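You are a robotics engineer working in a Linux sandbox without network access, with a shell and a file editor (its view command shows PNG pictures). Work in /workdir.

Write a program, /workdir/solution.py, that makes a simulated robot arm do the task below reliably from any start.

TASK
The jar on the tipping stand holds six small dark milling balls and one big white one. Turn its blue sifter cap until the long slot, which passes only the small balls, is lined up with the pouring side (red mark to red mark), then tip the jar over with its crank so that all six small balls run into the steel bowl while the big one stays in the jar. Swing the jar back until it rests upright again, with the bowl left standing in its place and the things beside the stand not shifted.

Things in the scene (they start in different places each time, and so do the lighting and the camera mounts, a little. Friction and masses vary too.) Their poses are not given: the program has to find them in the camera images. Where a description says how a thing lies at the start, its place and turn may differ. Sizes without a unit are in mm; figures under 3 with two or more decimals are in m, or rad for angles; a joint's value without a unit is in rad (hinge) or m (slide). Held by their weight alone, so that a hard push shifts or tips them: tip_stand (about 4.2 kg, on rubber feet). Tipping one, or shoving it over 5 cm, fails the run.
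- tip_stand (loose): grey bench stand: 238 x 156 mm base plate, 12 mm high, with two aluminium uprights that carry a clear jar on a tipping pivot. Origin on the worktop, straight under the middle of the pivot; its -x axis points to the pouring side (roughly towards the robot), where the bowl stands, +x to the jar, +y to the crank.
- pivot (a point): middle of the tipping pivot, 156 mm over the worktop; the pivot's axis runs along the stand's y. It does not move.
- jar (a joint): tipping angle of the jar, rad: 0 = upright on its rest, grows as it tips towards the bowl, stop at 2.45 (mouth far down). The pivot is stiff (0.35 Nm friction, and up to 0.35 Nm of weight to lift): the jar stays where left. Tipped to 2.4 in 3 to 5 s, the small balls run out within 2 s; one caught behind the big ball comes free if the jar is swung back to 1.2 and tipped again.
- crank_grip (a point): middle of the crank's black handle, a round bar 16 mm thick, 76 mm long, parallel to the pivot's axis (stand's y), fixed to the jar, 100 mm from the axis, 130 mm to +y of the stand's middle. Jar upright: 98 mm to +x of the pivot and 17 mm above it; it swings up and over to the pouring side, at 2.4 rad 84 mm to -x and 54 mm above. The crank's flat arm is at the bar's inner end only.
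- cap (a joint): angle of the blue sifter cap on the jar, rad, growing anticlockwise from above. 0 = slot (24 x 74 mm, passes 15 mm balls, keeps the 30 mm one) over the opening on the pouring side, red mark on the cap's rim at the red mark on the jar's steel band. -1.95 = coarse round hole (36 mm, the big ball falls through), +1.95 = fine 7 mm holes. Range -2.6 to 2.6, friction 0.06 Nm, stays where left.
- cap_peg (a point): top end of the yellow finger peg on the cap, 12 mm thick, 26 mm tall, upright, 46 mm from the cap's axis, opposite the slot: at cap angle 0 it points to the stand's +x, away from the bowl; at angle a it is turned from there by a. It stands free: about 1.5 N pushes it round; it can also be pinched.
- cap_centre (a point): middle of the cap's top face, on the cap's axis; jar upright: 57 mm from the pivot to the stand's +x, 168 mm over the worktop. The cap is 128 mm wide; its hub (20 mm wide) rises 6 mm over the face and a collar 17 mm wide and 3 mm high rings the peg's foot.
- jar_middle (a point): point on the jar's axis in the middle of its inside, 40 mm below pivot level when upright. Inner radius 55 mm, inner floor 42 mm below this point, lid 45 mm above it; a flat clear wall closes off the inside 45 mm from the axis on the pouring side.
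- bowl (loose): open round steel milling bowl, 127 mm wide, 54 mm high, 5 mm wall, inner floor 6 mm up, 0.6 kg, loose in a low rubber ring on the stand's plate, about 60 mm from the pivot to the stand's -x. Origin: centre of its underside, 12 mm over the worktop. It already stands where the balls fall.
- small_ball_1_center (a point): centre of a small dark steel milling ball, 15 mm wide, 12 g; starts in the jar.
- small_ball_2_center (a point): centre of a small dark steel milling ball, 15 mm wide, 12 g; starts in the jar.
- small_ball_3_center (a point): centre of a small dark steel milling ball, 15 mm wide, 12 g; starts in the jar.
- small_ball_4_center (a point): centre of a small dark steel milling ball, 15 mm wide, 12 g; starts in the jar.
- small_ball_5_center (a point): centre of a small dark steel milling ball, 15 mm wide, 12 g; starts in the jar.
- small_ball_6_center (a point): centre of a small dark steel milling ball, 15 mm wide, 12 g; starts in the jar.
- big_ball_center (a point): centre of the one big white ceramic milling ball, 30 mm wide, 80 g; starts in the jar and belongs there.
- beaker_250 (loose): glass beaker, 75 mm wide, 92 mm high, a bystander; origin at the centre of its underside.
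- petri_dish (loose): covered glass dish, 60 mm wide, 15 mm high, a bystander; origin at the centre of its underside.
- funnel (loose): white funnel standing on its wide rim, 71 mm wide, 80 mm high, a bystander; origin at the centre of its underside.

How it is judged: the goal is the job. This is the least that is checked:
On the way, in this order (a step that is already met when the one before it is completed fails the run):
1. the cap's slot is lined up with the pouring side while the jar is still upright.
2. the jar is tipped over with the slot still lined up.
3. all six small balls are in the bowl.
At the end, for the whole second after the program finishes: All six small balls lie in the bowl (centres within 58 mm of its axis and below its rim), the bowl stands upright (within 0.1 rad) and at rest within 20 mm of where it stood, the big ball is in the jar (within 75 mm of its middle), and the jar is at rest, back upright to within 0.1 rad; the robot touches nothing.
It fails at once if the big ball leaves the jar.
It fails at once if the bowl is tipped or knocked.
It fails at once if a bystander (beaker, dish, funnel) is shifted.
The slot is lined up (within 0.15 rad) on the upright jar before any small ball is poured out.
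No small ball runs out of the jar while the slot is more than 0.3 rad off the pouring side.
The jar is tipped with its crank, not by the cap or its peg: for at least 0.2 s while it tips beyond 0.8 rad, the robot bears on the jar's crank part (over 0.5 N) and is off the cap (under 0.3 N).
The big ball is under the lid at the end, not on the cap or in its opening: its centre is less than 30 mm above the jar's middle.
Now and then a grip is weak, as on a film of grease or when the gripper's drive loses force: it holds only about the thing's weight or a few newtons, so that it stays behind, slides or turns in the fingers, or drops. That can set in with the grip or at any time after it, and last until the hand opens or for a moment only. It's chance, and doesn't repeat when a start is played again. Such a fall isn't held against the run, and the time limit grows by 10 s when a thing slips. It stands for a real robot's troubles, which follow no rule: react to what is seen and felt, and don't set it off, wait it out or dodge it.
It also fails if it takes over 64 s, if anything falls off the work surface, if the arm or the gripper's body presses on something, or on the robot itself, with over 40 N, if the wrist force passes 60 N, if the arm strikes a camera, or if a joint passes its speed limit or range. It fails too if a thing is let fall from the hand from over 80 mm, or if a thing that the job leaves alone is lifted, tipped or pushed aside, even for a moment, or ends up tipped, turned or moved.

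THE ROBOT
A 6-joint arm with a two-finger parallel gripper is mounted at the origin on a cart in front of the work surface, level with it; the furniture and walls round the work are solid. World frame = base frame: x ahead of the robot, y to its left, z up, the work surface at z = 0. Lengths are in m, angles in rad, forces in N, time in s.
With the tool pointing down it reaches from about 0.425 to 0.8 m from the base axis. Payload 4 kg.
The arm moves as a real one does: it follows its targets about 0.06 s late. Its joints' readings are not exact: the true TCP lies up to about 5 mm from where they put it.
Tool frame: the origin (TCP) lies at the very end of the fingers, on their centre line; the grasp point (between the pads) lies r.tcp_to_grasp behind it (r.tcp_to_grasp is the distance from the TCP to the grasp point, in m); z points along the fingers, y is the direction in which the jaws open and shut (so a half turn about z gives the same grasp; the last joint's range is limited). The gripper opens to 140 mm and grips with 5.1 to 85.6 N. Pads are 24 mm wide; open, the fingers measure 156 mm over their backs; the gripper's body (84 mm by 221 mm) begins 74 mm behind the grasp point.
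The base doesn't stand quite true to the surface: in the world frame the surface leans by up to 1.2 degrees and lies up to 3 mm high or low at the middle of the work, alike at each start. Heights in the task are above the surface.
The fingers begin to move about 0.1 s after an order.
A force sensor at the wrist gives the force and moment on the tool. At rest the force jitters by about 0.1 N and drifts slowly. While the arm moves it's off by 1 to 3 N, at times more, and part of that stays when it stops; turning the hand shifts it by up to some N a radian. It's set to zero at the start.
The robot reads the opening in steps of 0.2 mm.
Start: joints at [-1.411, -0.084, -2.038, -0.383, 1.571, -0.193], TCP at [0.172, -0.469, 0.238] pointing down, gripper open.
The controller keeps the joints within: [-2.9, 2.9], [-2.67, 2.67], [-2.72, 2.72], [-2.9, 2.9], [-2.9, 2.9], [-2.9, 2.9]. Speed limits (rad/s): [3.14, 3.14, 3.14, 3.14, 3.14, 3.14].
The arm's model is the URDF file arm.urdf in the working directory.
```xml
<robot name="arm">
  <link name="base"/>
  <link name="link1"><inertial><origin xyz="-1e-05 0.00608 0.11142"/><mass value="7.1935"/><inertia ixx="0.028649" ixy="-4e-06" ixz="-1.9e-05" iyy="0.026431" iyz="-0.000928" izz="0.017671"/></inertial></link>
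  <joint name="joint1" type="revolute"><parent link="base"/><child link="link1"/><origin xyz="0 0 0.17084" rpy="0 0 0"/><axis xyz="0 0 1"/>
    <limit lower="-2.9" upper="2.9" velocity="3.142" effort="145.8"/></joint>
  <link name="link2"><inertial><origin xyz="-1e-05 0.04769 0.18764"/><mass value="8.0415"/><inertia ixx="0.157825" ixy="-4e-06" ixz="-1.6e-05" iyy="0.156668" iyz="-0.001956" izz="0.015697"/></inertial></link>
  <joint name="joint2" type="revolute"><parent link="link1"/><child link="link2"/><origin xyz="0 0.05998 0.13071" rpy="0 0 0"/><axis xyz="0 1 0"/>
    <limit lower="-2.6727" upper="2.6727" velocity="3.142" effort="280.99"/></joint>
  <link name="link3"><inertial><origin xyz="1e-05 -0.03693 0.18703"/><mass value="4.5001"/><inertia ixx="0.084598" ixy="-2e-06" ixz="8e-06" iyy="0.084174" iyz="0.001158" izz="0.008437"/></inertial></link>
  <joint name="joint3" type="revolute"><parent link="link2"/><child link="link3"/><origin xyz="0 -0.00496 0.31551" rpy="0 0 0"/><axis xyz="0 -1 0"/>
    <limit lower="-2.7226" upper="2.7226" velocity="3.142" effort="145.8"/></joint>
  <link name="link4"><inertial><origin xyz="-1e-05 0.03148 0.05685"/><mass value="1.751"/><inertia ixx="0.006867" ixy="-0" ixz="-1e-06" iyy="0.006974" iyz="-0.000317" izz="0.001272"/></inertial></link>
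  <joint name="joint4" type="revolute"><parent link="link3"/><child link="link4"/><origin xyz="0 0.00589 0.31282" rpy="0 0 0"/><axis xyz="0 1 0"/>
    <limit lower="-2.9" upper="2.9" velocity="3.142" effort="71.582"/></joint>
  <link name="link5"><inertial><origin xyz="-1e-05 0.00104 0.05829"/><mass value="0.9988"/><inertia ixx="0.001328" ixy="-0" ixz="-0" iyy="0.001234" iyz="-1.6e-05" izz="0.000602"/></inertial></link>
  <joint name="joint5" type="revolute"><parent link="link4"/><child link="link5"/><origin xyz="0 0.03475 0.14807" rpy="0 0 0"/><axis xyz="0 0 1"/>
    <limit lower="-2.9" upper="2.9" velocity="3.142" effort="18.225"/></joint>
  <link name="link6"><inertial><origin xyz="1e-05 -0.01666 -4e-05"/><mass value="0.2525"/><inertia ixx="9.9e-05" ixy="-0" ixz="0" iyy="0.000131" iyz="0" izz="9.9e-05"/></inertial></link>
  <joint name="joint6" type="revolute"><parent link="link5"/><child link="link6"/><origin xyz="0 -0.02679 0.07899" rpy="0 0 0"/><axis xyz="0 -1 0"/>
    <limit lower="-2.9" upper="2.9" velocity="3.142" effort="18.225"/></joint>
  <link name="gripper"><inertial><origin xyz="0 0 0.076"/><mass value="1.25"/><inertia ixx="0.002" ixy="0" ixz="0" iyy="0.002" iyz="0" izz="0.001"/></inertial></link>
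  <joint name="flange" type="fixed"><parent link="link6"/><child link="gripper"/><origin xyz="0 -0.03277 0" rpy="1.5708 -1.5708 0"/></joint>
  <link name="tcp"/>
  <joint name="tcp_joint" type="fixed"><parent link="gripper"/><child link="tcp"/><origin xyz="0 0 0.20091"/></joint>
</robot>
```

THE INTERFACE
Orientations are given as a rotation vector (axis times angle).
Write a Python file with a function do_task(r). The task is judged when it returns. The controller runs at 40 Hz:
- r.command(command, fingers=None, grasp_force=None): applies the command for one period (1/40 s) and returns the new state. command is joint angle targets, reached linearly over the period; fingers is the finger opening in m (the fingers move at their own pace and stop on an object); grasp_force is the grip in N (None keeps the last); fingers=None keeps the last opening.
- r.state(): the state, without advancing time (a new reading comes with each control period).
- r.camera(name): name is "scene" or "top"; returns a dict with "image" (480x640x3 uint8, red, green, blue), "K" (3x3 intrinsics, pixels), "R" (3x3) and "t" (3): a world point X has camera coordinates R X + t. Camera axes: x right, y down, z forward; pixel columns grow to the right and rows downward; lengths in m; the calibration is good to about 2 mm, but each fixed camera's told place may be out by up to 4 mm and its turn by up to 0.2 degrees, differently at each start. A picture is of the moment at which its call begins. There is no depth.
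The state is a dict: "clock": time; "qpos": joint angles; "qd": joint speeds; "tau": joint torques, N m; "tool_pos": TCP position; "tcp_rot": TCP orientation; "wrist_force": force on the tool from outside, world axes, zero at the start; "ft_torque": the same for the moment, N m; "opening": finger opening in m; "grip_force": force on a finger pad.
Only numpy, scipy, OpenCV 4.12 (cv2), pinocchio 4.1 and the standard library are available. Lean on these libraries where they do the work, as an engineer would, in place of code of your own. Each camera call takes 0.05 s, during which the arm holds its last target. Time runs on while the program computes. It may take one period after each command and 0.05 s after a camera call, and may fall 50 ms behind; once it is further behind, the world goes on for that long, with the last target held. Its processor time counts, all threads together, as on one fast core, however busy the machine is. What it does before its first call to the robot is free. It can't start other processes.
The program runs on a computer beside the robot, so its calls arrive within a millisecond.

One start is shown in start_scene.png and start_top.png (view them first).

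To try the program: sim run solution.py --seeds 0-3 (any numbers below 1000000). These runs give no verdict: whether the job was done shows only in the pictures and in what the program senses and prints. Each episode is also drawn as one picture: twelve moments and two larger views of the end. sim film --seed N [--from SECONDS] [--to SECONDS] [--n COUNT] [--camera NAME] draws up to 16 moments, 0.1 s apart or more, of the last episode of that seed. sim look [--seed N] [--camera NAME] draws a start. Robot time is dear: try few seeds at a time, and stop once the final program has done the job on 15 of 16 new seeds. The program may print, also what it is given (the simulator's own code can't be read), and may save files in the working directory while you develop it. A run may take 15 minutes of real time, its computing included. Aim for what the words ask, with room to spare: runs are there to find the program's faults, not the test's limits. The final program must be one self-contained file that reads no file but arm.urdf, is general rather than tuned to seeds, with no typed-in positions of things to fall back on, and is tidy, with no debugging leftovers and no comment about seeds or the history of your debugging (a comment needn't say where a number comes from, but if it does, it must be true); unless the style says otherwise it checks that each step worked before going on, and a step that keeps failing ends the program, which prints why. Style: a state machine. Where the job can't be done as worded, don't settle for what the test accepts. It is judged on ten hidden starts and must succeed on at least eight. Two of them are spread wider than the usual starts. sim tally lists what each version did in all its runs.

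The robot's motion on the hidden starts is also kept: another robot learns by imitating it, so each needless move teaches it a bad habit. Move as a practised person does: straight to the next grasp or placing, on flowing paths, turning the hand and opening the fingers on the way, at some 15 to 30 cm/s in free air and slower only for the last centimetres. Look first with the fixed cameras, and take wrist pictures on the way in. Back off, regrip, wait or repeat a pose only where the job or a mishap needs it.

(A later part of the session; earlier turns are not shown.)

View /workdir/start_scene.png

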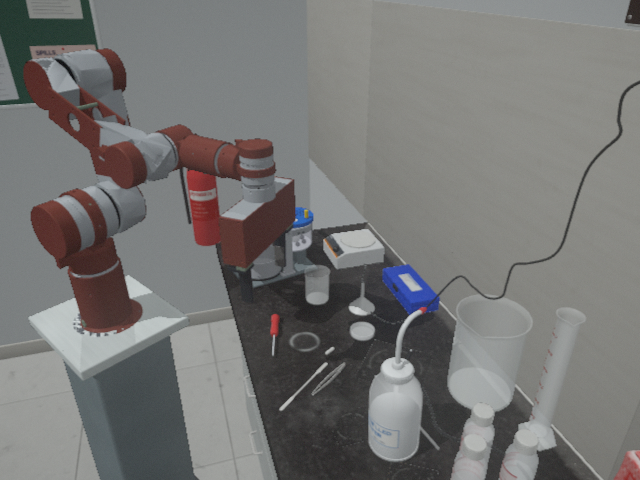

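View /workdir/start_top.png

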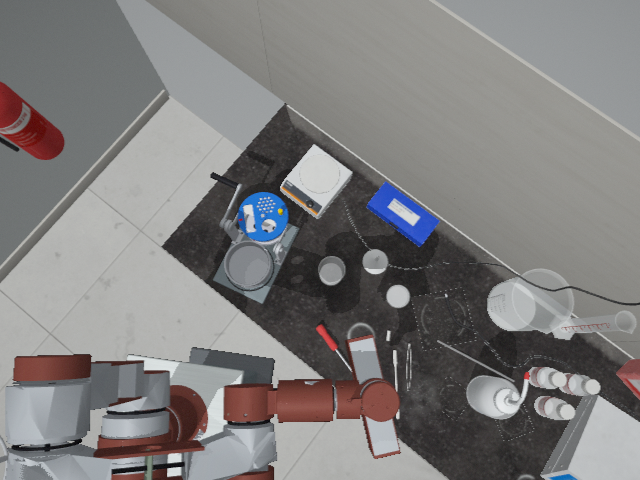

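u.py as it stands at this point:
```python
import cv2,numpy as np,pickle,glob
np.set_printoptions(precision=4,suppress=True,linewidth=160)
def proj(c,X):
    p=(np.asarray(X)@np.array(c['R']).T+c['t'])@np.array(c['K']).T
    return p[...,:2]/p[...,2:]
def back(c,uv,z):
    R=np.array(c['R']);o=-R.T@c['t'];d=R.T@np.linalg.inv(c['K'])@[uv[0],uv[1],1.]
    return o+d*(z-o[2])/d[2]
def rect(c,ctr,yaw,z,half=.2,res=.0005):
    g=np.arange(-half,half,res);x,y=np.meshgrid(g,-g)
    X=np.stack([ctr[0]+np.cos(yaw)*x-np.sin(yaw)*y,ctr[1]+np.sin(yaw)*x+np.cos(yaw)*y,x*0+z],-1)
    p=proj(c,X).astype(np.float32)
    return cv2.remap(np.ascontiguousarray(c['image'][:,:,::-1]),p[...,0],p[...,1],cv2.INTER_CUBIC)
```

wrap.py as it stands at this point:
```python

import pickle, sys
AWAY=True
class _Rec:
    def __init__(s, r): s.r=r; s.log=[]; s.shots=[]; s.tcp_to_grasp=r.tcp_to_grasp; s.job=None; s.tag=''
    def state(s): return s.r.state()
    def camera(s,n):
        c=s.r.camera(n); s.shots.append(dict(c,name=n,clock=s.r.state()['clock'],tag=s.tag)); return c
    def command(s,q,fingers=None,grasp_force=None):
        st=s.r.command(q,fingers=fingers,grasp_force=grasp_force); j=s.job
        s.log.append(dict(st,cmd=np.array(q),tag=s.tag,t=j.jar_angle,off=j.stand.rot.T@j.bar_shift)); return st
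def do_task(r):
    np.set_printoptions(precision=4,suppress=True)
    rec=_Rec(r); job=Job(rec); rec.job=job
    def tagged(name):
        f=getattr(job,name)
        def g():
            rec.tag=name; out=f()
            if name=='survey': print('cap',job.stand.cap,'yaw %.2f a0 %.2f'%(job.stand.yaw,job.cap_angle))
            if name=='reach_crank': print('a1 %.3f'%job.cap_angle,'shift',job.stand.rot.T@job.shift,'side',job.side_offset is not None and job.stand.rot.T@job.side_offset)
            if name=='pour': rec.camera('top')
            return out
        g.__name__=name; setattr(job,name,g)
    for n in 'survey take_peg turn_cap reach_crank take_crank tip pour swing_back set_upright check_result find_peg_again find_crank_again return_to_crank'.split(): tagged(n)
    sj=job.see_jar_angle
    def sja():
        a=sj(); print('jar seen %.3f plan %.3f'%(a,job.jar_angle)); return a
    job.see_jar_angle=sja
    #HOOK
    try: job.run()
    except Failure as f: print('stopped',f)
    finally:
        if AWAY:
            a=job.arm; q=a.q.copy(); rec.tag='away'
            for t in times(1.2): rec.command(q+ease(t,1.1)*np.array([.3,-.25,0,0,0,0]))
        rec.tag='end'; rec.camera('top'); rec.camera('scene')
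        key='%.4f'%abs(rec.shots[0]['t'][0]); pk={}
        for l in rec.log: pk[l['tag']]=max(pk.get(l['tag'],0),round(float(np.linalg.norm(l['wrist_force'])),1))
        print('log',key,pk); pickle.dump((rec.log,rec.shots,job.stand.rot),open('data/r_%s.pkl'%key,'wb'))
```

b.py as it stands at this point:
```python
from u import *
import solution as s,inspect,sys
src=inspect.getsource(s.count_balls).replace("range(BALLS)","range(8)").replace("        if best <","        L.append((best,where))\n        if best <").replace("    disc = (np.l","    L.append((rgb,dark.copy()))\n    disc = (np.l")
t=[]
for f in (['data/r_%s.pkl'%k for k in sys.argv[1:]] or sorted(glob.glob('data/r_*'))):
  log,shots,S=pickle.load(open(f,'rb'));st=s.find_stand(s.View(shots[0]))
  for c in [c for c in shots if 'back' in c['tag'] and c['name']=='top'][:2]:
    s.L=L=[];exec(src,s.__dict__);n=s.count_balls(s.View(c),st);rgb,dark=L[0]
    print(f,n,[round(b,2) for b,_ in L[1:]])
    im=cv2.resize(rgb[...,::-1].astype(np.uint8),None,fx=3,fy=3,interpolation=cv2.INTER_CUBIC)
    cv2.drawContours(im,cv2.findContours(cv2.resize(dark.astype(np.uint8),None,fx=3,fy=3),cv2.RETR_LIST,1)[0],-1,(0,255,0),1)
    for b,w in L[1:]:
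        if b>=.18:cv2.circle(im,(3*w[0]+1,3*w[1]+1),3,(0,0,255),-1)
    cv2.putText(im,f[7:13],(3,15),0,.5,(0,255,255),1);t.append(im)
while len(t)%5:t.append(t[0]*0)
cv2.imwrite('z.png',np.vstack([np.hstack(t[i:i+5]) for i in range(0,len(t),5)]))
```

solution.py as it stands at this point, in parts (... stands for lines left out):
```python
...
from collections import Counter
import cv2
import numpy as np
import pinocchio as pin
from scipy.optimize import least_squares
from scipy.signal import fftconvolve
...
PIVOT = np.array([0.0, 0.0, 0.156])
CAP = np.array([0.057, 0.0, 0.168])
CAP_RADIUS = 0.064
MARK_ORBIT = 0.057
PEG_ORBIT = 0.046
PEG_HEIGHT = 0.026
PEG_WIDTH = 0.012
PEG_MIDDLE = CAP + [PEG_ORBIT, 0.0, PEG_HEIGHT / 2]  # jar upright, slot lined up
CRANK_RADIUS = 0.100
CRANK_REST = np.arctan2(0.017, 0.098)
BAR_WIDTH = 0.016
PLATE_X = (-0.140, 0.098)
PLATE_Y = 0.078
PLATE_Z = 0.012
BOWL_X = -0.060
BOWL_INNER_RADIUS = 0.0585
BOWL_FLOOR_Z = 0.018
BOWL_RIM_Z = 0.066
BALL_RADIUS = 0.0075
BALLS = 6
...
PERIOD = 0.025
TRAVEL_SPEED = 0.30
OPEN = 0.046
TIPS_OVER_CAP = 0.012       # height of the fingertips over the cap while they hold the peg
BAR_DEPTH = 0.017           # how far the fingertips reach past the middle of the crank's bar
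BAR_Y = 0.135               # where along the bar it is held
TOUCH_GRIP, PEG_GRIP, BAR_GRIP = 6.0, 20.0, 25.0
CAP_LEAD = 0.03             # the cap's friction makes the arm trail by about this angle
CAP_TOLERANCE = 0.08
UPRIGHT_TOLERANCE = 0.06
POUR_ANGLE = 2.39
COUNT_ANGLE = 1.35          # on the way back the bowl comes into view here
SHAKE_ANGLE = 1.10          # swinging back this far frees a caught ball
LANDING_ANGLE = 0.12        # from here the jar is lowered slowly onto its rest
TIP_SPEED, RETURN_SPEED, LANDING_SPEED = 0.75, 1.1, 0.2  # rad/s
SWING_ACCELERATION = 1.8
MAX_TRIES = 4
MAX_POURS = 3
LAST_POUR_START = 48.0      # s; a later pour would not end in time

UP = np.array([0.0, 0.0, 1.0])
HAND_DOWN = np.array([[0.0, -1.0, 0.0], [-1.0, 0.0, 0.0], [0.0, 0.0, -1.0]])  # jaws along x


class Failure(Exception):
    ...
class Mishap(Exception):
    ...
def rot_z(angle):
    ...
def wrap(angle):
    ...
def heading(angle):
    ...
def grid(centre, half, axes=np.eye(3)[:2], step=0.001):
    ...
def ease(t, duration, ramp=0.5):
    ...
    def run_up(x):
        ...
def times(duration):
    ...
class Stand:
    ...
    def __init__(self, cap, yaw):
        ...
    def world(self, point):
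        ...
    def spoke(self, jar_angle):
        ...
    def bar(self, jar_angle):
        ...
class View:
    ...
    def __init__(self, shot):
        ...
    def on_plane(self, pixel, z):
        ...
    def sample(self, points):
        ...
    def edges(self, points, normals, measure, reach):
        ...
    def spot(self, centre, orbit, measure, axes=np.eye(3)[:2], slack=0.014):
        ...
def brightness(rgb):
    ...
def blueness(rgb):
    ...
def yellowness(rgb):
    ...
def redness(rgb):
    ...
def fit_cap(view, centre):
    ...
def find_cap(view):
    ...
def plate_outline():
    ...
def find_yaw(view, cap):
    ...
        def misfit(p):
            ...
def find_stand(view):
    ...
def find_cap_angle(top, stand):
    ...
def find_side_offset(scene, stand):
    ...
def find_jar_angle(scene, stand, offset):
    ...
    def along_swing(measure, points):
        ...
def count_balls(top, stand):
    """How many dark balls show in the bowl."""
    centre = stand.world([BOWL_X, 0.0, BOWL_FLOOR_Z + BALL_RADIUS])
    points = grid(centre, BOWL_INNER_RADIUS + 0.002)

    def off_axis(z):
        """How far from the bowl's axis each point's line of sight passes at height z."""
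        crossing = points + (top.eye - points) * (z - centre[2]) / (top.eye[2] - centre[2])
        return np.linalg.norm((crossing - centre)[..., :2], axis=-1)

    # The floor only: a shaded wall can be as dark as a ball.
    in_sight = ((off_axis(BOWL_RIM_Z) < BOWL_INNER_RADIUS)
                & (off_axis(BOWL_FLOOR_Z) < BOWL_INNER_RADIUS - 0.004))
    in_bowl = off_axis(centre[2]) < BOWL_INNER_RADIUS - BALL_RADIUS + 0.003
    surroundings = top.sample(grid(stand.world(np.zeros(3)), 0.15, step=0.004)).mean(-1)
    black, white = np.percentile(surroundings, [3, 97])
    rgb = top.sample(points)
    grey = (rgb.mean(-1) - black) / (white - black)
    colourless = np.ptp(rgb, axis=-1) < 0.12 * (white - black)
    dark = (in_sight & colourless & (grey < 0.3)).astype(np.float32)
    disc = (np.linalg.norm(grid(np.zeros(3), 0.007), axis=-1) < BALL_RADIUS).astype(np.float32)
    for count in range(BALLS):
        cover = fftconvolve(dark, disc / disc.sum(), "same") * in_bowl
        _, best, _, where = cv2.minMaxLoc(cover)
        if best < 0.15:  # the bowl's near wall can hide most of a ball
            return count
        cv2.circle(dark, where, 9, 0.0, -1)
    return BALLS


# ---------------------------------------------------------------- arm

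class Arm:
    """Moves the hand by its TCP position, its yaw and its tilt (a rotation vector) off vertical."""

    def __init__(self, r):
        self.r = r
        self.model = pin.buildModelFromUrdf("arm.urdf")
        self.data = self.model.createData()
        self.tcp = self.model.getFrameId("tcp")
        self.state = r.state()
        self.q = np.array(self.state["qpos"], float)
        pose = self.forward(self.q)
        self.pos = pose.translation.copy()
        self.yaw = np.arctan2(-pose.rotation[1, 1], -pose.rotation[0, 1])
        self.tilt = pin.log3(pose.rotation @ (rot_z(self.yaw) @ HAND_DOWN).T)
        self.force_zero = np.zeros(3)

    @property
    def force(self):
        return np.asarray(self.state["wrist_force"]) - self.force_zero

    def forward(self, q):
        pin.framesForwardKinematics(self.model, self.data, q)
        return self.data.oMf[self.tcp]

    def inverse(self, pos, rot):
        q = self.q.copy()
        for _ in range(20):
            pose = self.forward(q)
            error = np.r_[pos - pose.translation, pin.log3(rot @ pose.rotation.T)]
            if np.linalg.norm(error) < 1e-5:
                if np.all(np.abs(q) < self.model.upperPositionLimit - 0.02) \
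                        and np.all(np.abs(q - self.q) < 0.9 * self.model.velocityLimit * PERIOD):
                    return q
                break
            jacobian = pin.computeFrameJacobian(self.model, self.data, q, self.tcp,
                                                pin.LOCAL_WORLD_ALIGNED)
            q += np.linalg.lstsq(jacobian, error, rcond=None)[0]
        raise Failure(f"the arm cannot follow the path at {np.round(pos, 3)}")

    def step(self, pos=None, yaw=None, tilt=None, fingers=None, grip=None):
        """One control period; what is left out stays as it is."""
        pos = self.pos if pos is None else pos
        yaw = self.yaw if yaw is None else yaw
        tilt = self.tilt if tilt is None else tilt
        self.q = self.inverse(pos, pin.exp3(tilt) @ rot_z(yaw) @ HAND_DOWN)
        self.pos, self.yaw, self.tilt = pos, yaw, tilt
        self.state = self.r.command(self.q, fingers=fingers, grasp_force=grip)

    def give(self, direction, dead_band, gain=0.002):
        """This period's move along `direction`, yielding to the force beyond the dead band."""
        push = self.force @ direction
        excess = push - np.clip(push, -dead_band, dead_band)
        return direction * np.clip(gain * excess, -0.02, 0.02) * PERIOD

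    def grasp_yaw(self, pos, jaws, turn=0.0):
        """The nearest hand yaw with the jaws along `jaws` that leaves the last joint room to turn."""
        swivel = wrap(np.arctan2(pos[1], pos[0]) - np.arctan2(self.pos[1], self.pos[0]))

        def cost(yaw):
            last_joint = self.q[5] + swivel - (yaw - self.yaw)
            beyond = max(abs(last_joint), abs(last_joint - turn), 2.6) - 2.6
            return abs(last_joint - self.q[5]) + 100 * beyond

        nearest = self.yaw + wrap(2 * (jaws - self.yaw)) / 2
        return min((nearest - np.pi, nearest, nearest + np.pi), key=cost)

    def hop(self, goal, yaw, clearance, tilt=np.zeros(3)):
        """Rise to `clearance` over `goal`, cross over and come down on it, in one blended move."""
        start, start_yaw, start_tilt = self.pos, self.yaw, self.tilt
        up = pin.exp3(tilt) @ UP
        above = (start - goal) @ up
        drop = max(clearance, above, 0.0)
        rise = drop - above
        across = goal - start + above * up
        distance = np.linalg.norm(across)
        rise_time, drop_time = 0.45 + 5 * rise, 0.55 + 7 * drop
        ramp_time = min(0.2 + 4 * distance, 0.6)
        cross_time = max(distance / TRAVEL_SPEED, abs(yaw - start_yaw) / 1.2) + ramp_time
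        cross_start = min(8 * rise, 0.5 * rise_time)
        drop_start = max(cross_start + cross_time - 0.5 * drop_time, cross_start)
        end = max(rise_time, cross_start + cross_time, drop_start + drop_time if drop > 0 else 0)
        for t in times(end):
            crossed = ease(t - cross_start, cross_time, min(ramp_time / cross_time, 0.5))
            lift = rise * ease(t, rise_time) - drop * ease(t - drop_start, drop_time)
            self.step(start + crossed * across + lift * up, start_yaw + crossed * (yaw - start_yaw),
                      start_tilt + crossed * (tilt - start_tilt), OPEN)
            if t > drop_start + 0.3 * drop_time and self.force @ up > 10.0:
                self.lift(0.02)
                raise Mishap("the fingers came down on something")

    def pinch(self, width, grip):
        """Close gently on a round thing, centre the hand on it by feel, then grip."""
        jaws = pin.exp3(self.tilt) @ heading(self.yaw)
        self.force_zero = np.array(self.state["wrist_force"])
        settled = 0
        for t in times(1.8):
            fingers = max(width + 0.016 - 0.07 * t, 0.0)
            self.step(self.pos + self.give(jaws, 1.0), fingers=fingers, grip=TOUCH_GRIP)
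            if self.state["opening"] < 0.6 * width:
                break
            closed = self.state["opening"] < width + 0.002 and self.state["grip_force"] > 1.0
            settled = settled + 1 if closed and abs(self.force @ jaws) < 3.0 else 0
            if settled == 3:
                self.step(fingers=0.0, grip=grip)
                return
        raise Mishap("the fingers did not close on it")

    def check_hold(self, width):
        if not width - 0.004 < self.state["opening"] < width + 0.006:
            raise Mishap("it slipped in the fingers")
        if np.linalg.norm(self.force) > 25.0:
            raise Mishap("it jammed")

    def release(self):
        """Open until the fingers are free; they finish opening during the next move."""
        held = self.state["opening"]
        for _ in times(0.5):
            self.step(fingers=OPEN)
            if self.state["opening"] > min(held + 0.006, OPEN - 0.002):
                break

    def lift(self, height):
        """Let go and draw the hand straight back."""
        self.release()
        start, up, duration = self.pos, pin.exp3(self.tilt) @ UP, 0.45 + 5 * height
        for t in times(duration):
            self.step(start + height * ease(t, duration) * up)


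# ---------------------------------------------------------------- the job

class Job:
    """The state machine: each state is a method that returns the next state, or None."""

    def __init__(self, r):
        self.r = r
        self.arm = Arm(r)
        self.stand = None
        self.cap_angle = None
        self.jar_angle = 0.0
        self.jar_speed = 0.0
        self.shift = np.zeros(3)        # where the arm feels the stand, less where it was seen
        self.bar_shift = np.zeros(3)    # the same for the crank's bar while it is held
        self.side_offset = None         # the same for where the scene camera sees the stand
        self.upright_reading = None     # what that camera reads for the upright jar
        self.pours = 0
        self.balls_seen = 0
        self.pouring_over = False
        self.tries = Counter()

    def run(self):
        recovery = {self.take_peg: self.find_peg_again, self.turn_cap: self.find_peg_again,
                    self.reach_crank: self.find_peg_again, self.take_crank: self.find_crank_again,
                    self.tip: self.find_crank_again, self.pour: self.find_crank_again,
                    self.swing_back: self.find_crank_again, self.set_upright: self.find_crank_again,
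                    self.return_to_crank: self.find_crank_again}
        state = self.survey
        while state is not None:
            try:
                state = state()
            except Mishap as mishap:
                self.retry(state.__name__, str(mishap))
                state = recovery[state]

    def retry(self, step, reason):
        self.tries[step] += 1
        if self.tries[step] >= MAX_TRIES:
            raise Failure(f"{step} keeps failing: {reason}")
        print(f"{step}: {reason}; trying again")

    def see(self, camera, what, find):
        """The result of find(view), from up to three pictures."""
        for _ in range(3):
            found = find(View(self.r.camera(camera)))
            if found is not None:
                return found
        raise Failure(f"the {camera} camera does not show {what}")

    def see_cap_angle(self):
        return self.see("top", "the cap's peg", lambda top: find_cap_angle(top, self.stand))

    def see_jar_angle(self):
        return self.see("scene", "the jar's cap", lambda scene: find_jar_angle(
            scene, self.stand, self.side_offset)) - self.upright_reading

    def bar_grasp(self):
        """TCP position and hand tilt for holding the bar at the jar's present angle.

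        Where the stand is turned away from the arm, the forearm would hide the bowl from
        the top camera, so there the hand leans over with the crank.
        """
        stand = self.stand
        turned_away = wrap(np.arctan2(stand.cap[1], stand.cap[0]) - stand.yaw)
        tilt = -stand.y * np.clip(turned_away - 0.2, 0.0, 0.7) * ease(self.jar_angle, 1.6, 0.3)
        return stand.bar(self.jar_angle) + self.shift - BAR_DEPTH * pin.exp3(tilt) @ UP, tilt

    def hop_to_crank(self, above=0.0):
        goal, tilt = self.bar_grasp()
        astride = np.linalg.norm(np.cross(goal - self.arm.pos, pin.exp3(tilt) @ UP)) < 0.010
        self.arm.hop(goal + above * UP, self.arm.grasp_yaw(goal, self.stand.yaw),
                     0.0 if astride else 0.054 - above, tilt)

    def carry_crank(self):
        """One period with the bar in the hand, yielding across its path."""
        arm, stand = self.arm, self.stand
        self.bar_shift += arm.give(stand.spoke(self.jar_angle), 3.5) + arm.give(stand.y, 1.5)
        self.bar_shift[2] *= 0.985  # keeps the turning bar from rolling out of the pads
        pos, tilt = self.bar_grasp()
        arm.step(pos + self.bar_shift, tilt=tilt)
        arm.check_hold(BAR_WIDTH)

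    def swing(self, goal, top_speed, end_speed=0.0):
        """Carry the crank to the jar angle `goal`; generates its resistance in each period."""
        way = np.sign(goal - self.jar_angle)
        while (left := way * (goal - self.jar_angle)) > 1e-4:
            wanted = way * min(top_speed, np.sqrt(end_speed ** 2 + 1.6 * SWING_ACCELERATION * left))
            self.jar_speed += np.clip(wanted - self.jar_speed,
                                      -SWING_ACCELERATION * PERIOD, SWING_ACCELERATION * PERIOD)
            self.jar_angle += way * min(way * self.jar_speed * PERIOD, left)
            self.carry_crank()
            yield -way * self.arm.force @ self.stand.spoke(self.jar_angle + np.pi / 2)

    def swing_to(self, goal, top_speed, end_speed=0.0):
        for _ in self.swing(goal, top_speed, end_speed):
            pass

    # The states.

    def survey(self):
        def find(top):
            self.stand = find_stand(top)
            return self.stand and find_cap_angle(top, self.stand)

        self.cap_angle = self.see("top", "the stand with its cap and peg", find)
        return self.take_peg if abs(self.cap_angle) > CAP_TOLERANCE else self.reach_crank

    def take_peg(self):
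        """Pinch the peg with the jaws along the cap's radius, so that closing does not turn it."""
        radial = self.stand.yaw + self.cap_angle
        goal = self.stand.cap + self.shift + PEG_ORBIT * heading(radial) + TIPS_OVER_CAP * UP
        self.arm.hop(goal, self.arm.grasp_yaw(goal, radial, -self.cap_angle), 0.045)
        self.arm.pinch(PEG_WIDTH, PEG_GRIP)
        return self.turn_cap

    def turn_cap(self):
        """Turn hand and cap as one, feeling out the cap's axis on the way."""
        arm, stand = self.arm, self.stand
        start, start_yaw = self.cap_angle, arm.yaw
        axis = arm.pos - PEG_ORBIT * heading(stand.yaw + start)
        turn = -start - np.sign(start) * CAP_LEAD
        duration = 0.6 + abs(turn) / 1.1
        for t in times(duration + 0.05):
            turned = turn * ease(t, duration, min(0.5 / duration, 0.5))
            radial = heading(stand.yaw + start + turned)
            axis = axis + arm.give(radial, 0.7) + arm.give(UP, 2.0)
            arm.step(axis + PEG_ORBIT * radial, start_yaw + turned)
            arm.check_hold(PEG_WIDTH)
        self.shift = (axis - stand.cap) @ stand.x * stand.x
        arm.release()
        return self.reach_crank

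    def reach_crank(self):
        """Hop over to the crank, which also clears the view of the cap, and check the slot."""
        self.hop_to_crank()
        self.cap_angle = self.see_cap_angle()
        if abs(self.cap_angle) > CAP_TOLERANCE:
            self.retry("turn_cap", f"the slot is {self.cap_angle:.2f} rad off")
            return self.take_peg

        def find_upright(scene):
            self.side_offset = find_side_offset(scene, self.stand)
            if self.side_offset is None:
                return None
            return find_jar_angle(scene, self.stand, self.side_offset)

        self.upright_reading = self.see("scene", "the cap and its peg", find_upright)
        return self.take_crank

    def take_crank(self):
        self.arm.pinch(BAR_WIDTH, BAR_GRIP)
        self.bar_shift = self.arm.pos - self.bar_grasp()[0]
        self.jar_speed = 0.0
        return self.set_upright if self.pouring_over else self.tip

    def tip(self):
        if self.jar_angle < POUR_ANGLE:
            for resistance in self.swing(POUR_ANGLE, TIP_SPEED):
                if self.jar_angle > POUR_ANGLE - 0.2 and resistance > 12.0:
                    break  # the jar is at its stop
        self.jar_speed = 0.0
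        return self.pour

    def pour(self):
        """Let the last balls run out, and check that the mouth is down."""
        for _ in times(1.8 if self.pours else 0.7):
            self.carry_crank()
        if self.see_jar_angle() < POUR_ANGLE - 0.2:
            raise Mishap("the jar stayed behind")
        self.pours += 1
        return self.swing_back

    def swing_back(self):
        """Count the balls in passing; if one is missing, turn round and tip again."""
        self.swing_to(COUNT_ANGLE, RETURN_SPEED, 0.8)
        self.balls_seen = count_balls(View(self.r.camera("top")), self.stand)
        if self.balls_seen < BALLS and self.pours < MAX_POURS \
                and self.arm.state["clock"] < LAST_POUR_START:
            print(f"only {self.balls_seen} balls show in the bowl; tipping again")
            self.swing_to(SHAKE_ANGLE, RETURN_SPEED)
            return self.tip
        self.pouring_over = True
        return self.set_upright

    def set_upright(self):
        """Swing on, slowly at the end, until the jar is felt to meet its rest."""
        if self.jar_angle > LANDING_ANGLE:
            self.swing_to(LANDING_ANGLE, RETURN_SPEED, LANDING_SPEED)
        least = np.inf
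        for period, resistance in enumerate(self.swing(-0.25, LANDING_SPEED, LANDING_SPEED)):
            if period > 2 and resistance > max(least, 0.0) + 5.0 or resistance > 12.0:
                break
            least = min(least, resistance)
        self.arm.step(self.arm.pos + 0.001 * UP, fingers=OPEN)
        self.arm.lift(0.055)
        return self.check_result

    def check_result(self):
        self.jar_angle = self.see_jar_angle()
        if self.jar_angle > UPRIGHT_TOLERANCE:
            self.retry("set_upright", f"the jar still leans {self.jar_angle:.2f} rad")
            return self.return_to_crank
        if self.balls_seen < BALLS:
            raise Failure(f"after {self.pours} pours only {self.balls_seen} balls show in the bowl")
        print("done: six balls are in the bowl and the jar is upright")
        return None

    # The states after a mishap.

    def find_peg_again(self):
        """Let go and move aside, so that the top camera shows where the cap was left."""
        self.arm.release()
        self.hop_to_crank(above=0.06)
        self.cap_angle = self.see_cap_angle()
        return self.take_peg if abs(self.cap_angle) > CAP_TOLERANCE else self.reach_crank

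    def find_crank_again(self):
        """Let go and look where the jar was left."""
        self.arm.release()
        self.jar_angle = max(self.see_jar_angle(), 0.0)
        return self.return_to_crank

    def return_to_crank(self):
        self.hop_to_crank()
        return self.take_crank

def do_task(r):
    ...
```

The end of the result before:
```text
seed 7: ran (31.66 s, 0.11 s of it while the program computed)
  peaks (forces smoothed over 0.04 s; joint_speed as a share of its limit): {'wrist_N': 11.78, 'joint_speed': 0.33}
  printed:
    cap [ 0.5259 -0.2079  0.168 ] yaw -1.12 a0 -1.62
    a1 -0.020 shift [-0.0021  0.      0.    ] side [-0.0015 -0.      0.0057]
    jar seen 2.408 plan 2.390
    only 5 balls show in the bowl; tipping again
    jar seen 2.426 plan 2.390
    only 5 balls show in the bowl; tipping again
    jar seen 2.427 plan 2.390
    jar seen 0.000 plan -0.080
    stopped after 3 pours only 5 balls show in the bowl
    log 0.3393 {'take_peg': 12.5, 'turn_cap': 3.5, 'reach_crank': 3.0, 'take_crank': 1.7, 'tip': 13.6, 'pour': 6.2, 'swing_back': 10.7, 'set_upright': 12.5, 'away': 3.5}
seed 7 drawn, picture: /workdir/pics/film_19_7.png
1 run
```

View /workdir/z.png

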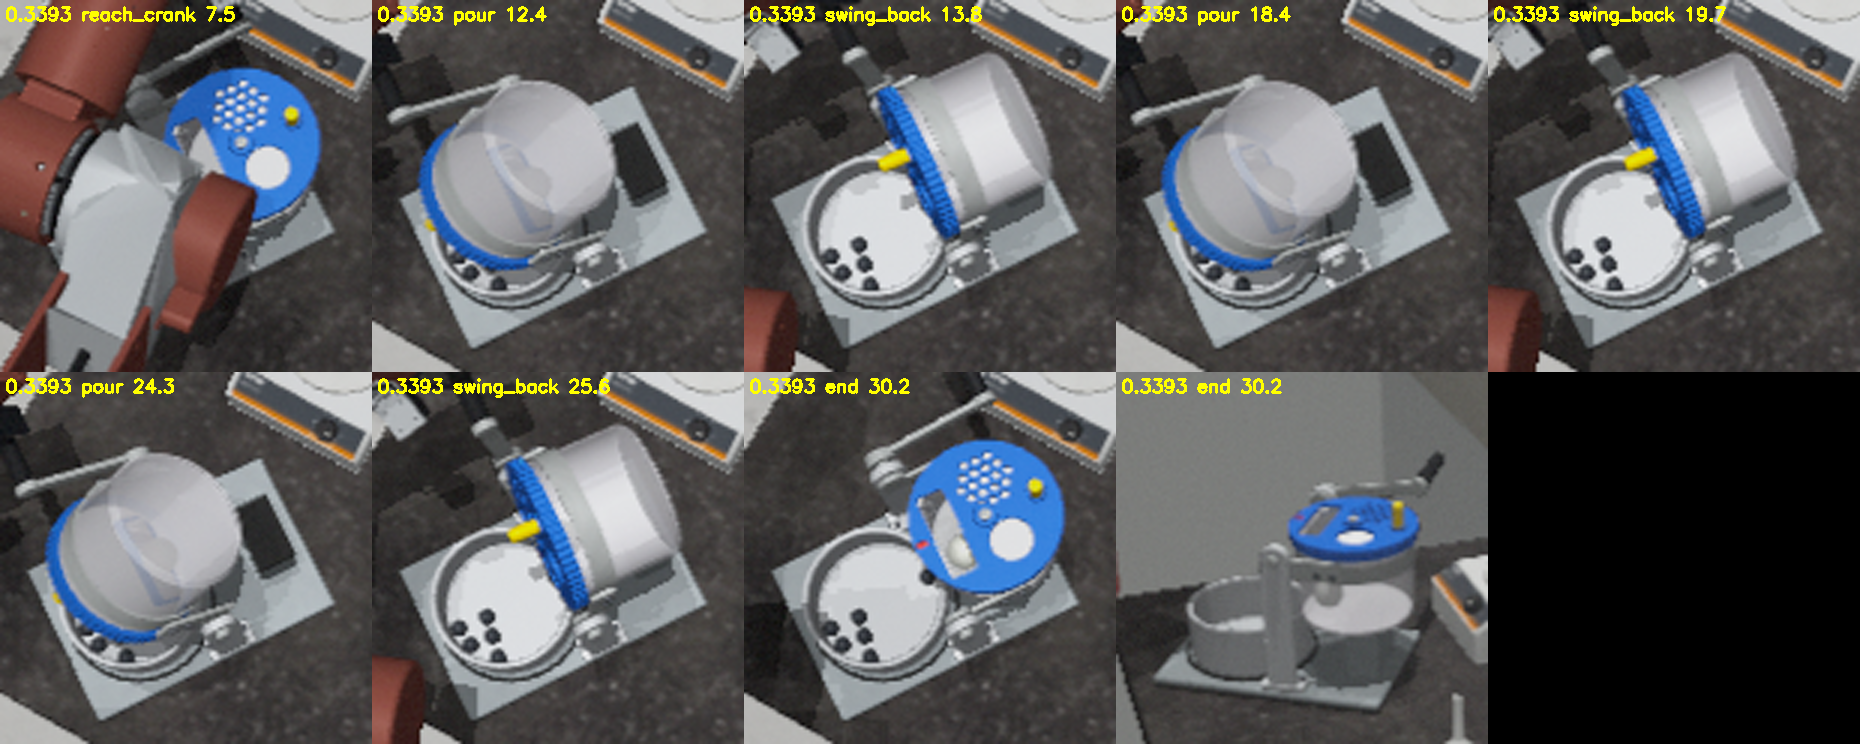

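```bash
cd /workdir; python3 - <<'E'
s=open('solution.py').read()
def rep(a,b):
    global s
    assert s.count(a)==1,a
    s=s.replace(a,b)
def between(a,b,new):
    global s
    i=s.index(a);j=s.index(b,i);s=s[:i]+new+s[j:]
rep('"""How many dark balls show in the bowl."""','"""How many dark balls show in the bowl, and whether the cap or arm could hide one."""')
rep("    disc = (np.l","    covered = np.count_nonzero(in_sight & ~colourless) > 80  # mm^2\n    disc = (np.l")
rep("            return count\n","            return count, covered\n");rep("    return BALLS\n","    return BALLS, covered\n")
rep('''    def bar_grasp(self):
        """TCP position and hand tilt for holding the bar at the jar's present angle.''','''    def bar_grasp(self, jar_angle):
        """TCP position and hand tilt for holding the bar at a jar angle.''')
rep("ease(self.jar_angle, 1.6","ease(jar_angle, 1.6");rep("stand.bar(self.jar_angle)","stand.bar(jar_angle)")
s=s.replace("self.bar_grasp()","self.bar_grasp(self.jar_angle)")
between("        self.balls_seen = count_balls","    def set_upright",'''        self.balls_seen, covered = count_balls(View(self.r.camera("top")), self.stand)
        if self.balls_seen < BALLS and not covered and self.may_pour_again():
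            self.swing_to(SHAKE_ANGLE, RETURN_SPEED)
            return self.tip
        self.pouring_over = True
        return self.set_upright

''')
rep("if one is missing, turn round","if one is plainly missing, turn round")
rep("    # The states.\n",'''    def may_pour_again(self):
        allowed = self.pours < MAX_POURS and self.arm.state["clock"] < LAST_POUR_START
        if allowed:
            print(f"only {self.balls_seen} balls show in the bowl; pouring again")
        return allowed

    # The states.
''')
between("        if self.balls_seen < BALLS:\n            raise","    # The states after",'''        return self.finish if self.balls_seen == BALLS else self.recount

    def finish(self):
        print("done: six balls are in the bowl and the jar is upright")

''')
rep("        return self.check_result","        return self.check_upright");rep("def check_result","def check_upright")
rep('''    # The states after a mishap.
''','''    # The states after a mishap.

    def recount(self):
        """Draw the arm out of the top camera's way and count with the jar upright."""
        goal, tilt = self.bar_grasp(COUNT_ANGLE + 0.3)
        self.arm.hop(goal, self.arm.yaw, 0.0, tilt)
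        self.balls_seen, _ = count_balls(View(self.r.camera("top")), self.stand)
        if self.balls_seen == BALLS:
            return self.finish
        if not self.may_pour_again():
            raise Failure(f"after {self.pours} pours only {self.balls_seen} balls show in the bowl")
        self.pouring_over = False
        return self.return_to_crank
''')
rep("LAST_POUR_START = 48.0 ","LAST_POUR_START = 49.0 ")
between("        recovery = {","        state = self.survey","")
rep("                state = recovery[state]","                cap_is_set = self.upright_reading is not None\n                state = self.find_crank_again if cap_is_set else self.find_peg_again")
rep("        self.jar_angle = max(self.see_jar_angle(), 0.0)","        self.jar_angle = np.clip(self.see_jar_angle(), 0.0, POUR_ANGLE)")
rep("        self.jar_angle = self.see_jar_angle()\n","        self.jar_angle = max(self.see_jar_angle(), 0.0)\n")
open('solution.py','w').write(s)
w=open('wrap.py').read().replace('check_result','check_upright recount').replace("AWAY=True","AWAY=False")
open('wrap.py','w').write(w)
h='''
    # emulate slips: loosen the fingers for a while, hiding it from the program
    plan=PLAN; inner=rec.command; act={}
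    def cmd(q,fingers=None,grasp_force=None):
        if not act and plan and rec.tag==plan[0][0] and plan[0][1](job,rec):
            _,_,n,w,hide=plan.pop(0); act.update(n=n,w=w,hide=hide,o=job.arm.state['opening']); print('INJECT',rec.tag,round(job.jar_angle,2),round(job.arm.state['clock'],2))
        if act and fingers==OPEN: act.clear()
        if act:
            act['n']-=1; st=dict(inner(q,fingers=act['w'] if act['n']>0 else 0.0))
            if act['hide']: st['opening']=act['o']
            if act['n']<=0: act.clear()
            return st
        return inner(q,fingers,grasp_force)
    rec.command=cmd
'''
A="[('turn_cap',lambda j,r:sum(l['tag']=='turn_cap' for l in r.log)>20,22,.017,True),('tip',lambda j,r:True,30,.020,True),('swing_back',lambda j,r:j.jar_angle<2.1,40,.03,False),('set_upright',lambda j,r:j.jar_angle<.35,60,.020,True)]"
open('inj1.py','w').write(s+w.replace('    #HOOK',h.replace('PLAN',A)))
B="[('turn_cap',lambda j,r:sum(l['tag']=='turn_cap' for l in r.log)>25,7,.017,True),('tip',lambda j,r:j.jar_angle>1.0,40,.03,False)]"
open('inj2.py','w').write(s+w.replace('    #HOOK',h.replace('PLAN',B)+'''    global count_balls
    cb=count_balls; fake=[(5,False),(5,True),(5,True)]
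    def count_balls(t,s):
        o=cb(t,s); print('count',o); return fake.pop(0) if fake else o
'''))
E
sim run inj1.py --seeds 10; sim run inj2.py --seeds 7
```

```text
seed 10: ran (31.95 s)
  peaks (forces smoothed over 0.04 s; joint_speed as a share of its limit): {'wrist_N': 13.07, 'joint_speed': 0.33}
  printed:
    cap [ 0.5179 -0.2143  0.168 ] yaw -1.02 a0 -1.61
    INJECT turn_cap 0.0 3.85
    turn_cap: it slipped in the fingers; trying again
    a1 -0.021 shift [-0.0009 -0.      0.    ] side [ 0.0005 -0.      0.0086]
    INJECT tip 0.0 13.78
    tip: it slipped in the fingers; trying again
    jar seen -0.000 plan 0.528
    jar seen 2.388 plan 2.390
    INJECT swing_back 2.08 21.48
    swing_back: it slipped in the fingers; trying again
    jar seen 1.980 plan 1.915
    jar seen 2.366 plan 2.390
    INJECT set_upright 0.35 27.93
    jar seen -0.001 plan -0.120
    done: six balls are in the bowl and the jar is upright
    log 0.3299 {'take_peg': 9.9, 'turn_cap': 4.6, 'find_peg_again': 2.1, 'reach_crank': 2.3, 'take_crank': 5.7, 'tip': 12.0, 'find_crank_again': 5.1, 'return_to_crank': 4.1, 'pour': 6.9, 'swing_back': 9.0, 'set_upright': 15.7}
seed 10 drawn, picture: /workdir/pics/film_20_10.png
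1 run
seed 7: ran (44.8 s, 0.05 s of it while the program computed)
  peaks (forces smoothed over 0.04 s; joint_speed as a share of its limit): {'wrist_N': 13.14, 'joint_speed': 0.67}
  printed:
    cap [ 0.5259 -0.2079  0.168 ] yaw -1.12 a0 -1.62
    INJECT turn_cap 0.0 4.0
    turn_cap: it slipped in the fingers; trying again
    a1 -0.015 shift [-0.0012 -0.      0.    ] side [-0.0014  0.      0.0053]
    INJECT tip 1.02 15.05
    tip: it slipped in the fingers; trying again
    jar seen 1.020 plan 1.128
    jar seen 2.405 plan 2.390
    count (6, np.True_)
    only 5 balls show in the bowl; pouring again
    jar seen 2.404 plan 2.390
    count (6, np.True_)
    jar seen 0.001 plan -0.020
    count (6, np.True_)
    only 5 balls show in the bowl; pouring again
    jar seen 2.412 plan 2.390
    count (6, np.True_)
    jar seen 0.001 plan -0.085
    done: six balls are in the bowl and the jar is upright
    log 0.3393 {'take_peg': 12.5, 'turn_cap': 6.5, 'find_peg_again': 2.8, 'reach_crank': 2.9, 'take_crank': 5.7, 'tip': 12.8, 'find_crank_again': 6.3, 'return_to_crank': 3.2, 'pour': 6.5, 'swing_back': 10.8, 'set_upright': 15.0, 'recount': 3.7}
seed 7 drawn, picture: /workdir/pics/film_21_7.png
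1 run
```

```bash
cd /workdir; python3 - <<'E'
s=open('solution.py').read()
def rep(a,b):
    global s
    assert s.count(a)==1,a
    s=s.replace(a,b)
def between(a,b,new):
    global s
    i=s.index(a);j=s.index(b,i);s=s[:i]+new+s[j:]
rep("    covered = np.count_nonzero(in_sight & ~colourless) > 80  # mm^2\n","")
between("    for count in range(BALLS)","# ---------------------------------------------------------------- arm",'''    disc /= disc.sum()
    showing = fftconvolve((in_sight & colourless).astype(np.float32), disc, "same")
    covered = showing[off_axis(centre[2]) < BOWL_INNER_RADIUS - BALL_RADIUS].min() < 0.25
    for count in range(BALLS):
        _, best, _, where = cv2.minMaxLoc(fftconvolve(dark, disc, "same") * in_bowl)
        if best < 0.15:  # the bowl's near wall can hide most of a ball
            return count, covered
        cv2.circle(dark, where, 9, 0.0, -1)
    return BALLS, covered


''')
rep("whether the cap or arm could hide one","whether one could lie there unseen")
rep("        self.pouring_over = False\n        self.tries","        self.with_crank = self.tip      # the state that follows taking the crank\n        self.tries")
rep("return self.set_upright if self.pouring_over else self.tip","return self.with_crank")
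rep("        self.pours += 1\n","        self.pours += 1\n        self.with_crank = self.swing_back\n")
rep("        self.swing_to(COUNT_ANGLE, RETURN_SPEED, 0.8)\n","        if self.jar_angle > COUNT_ANGLE:\n            self.swing_to(COUNT_ANGLE, RETURN_SPEED, 0.8)\n")
rep("            self.swing_to(SHAKE_ANGLE","            self.with_crank = self.tip\n            self.swing_to(SHAKE_ANGLE")
rep("self.pouring_over = True","self.with_crank = self.set_upright");rep("self.pouring_over = False","self.with_crank = self.tip")
rep('''        ramp_time = min(0.2 + 4 * distance, 0.6)
        cross_time = max(distance / TRAVEL_SPEED, abs(yaw - start_yaw) / 1.2) + ramp_time
''','''        ramp_time = min(0.2 + 4 * distance, 0.6)
        cross_time = ramp_time + max(distance / TRAVEL_SPEED, abs(yaw - start_yaw) / 1.2,
                                     np.linalg.norm(tilt - start_tilt) / 0.6)
''')
open('solution.py','w').write(s)
w=open('wrap.py').read()
w=w.replace("for n in 'survey","for n in 'survey").replace("    sj=job","    job.with_crank=job.tip\n    sj=job")
open('wrap.py','w').write(w)
E
cat > b.py <<'E'
from u import *
import solution as s,inspect,sys
src=inspect.getsource(s.count_balls).replace("range(BALLS)","range(8)").replace("        if best <","        L.append((best,where))\n        if best <").replace("    disc /=","    L.append((rgb,dark.copy()))\n    disc /=")
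t=[]
for f in (['data/r_%s.pkl'%k for k in sys.argv[1:]] or sorted(glob.glob('data/r_*'))):
  log,shots,S=pickle.load(open(f,'rb'));st=s.find_stand(s.View(shots[0]))
  for c in [c for c in shots if c['tag'] in('back','swing_back','recount') and c['name']=='top'][:2]:
    s.L=L=[];exec(src,s.__dict__);n=s.count_balls(s.View(c),st);rgb,dark=L[0]
    print(f,n,[round(b,2) for b,_ in L[1:]])
    im=cv2.resize(rgb[...,::-1].astype(np.uint8),None,fx=2,fy=2,interpolation=cv2.INTER_CUBIC)
    for b,w in L[1:]:
        if b>=.15:cv2.circle(im,(2*w[0]+1,2*w[1]+1),2,(0,0,255),-1)
    cv2.putText(im,f[7:13],(3,15),0,.5,(0,255,255),1);t.append(im)
while len(t)%6:t.append(t[0]*0)
cv2.imwrite('z.png',np.vstack([np.hstack(t[i:i+6]) for i in range(0,len(t),6)]))
E
python3 b.py; mkdir old; mv data/r_* old; cat solution.py wrap.py > dev.py;  sim run dev.py --seeds 100-105 | grep -v drawn; python3 b.py
```

```text
data/r_0.3048.pkl (6, np.False_) [0.81, 0.76, 0.75, 0.67, 0.5, 0.31, 0.0]
data/r_0.3066.pkl (6, np.False_) [0.82, 0.77, 0.67, 0.6, 0.57, 0.55, 0.0]
data/r_0.3080.pkl (6, np.False_) [0.97, 0.89, 0.77, 0.69, 0.59, 0.38, 0.01]
data/r_0.3136.pkl (6, np.False_) [0.62, 0.58, 0.56, 0.48, 0.41, 0.41, 0.0]
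data/r_0.3204.pkl (6, np.True_) [0.73, 0.71, 0.66, 0.49, 0.47, 0.33, 0.0]
data/r_0.3299.pkl (6, np.True_) [0.76, 0.68, 0.67, 0.54, 0.46, 0.29, 0.0]
data/r_0.3393.pkl (6, np.True_) [0.79, 0.63, 0.6, 0.44, 0.44, 0.28, 0.0]
data/r_0.3393.pkl (6, np.True_) [0.8, 0.63, 0.61, 0.45, 0.44, 0.28, 0.0]
data/r_0.3433.pkl (6, np.True_) [0.79, 0.63, 0.53, 0.49, 0.44, 0.41, 0.01]
seed 100: ran (18.62 s)
  peaks (forces smoothed over 0.04 s; joint_speed as a share of its limit): {'wrist_N': 11.31, 'joint_speed': 0.35}
  printed:
    cap [ 0.5343 -0.2119  0.168 ] yaw -0.73 a0 -2.20
    a1 -0.029 shift [-0.006 -0.     0.   ] side [0.0017 0.     0.0098]
    jar seen 2.391 plan 2.390
    jar seen 0.000 plan -0.090
    done: six balls are in the bowl and the jar is upright
    log 0.2938 {'take_peg': 4.8, 'turn_cap': 6.1, 'reach_crank': 2.9, 'take_crank': 2.8, 'tip': 13.5, 'pour': 6.8, 'swing_back': 12.6, 'set_upright': 12.3}
seed 101: ran (17.6 s)
  peaks (forces smoothed over 0.04 s; joint_speed as a share of its limit): {'wrist_N': 12.06, 'joint_speed': 0.3}
  printed:
    cap [ 0.491  -0.2698  0.168 ] yaw -0.49 a0 -1.13
    a1 -0.011 shift [-0.0044 -0.      0.    ] side [-0.0039  0.      0.0062]
    jar seen 2.422 plan 2.390
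    jar seen 0.001 plan -0.090
    done: six balls are in the bowl and the jar is upright
    log 0.3025 {'take_peg': 5.3, 'turn_cap': 5.5, 'reach_crank': 3.1, 'take_crank': 3.2, 'tip': 11.4, 'pour': 6.2, 'swing_back': 13.1, 'set_upright': 14.5}
seed 102: ran (19.47 s)
  peaks (forces smoothed over 0.04 s; joint_speed as a share of its limit): {'wrist_N': 12.0, 'joint_speed': 0.33}
  printed:
    cap [ 0.5968 -0.0749  0.168 ] yaw -0.52 a0 -1.65
    a1 -0.019 shift [-0.0055 -0.      0.    ] side [-0.0012  0.      0.0027]
    jar seen 2.408 plan 2.390
    jar seen 0.001 plan -0.100
    done: six balls are in the bowl and the jar is upright
    log 0.2860 {'take_peg': 13.0, 'turn_cap': 5.6, 'reach_crank': 2.2, 'take_crank': 7.2, 'tip': 12.1, 'pour': 5.4, 'swing_back': 12.0, 'set_upright': 11.6}
seed 103: ran (19.07 s)
  peaks (forces smoothed over 0.04 s; joint_speed as a share of its limit): {'wrist_N': 12.19, 'joint_speed': 0.36}
  printed:
    cap [ 0.5482 -0.1866  0.168 ] yaw -0.73 a0 -2.38
    a1 0.046 shift [ 0.0009 -0.      0.    ] side [ 0.006  -0.      0.0017]
    jar seen 2.462 plan 2.390
    jar seen -0.000 plan -0.100
    done: six balls are in the bowl and the jar is upright
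    log 0.3294 {'take_peg': 13.8, 'turn_cap': 6.7, 'reach_crank': 3.0, 'take_crank': 1.8, 'tip': 13.1, 'pour': 6.2, 'swing_back': 11.9, 'set_upright': 13.3}
seed 104: ran (18.07 s)
  peaks (forces smoothed over 0.04 s; joint_speed as a share of its limit): {'wrist_N': 13.28, 'joint_speed': 0.31}
  printed:
    cap [ 0.5894 -0.1084  0.168 ] yaw -0.48 a0 -1.16
    a1 0.028 shift [ 0.0003 -0.      0.    ] side [ 0.0032 -0.      0.0015]
    jar seen 2.377 plan 2.390
    jar seen 0.000 plan -0.090
    done: six balls are in the bowl and the jar is upright
    log 0.3601 {'take_peg': 3.9, 'turn_cap': 2.6, 'reach_crank': 2.5, 'take_crank': 1.2, 'tip': 13.4, 'pour': 7.9, 'swing_back': 13.4, 'set_upright': 15.5}
seed 105: ran (18.8 s)
  peaks (forces smoothed over 0.04 s; joint_speed as a share of its limit): {'wrist_N': 13.93, 'joint_speed': 0.31}
  printed:
    cap [ 0.5128 -0.2554  0.168 ] yaw -0.48 a0 -1.43
    a1 0.007 shift [-0.0034 -0.      0.    ] side [ 0.0006 -0.      0.007 ]
    jar seen 2.479 plan 2.390
    jar seen 0.001 plan -0.115
    done: six balls are in the bowl and the jar is upright
    log 0.2868 {'take_peg': 12.7, 'turn_cap': 5.4, 'reach_crank': 2.8, 'take_crank': 13.3, 'tip': 11.2, 'pour': 6.1, 'swing_back': 14.6, 'set_upright': 16.2}
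6 run
data/r_0.2860.pkl (6, np.False_) [1.0, 0.88, 0.8, 0.68, 0.66, 0.35, 0.01]
data/r_0.2868.pkl (6, np.False_) [0.62, 0.61, 0.59, 0.56, 0.55, 0.5, 0.0]
data/r_0.2938.pkl (6, np.False_) [0.99, 0.93, 0.92, 0.83, 0.69, 0.65, 0.03]
data/r_0.3025.pkl (6, np.False_) [0.72, 0.65, 0.55, 0.49, 0.46, 0.45, 0.0]
data/r_0.3294.pkl (6, np.False_) [0.94, 0.82, 0.79, 0.72, 0.68, 0.36, 0.0]
data/r_0.3601.pkl (6, np.False_) [0.94, 0.73, 0.7, 0.69, 0.53, 0.49, 0.0]
```

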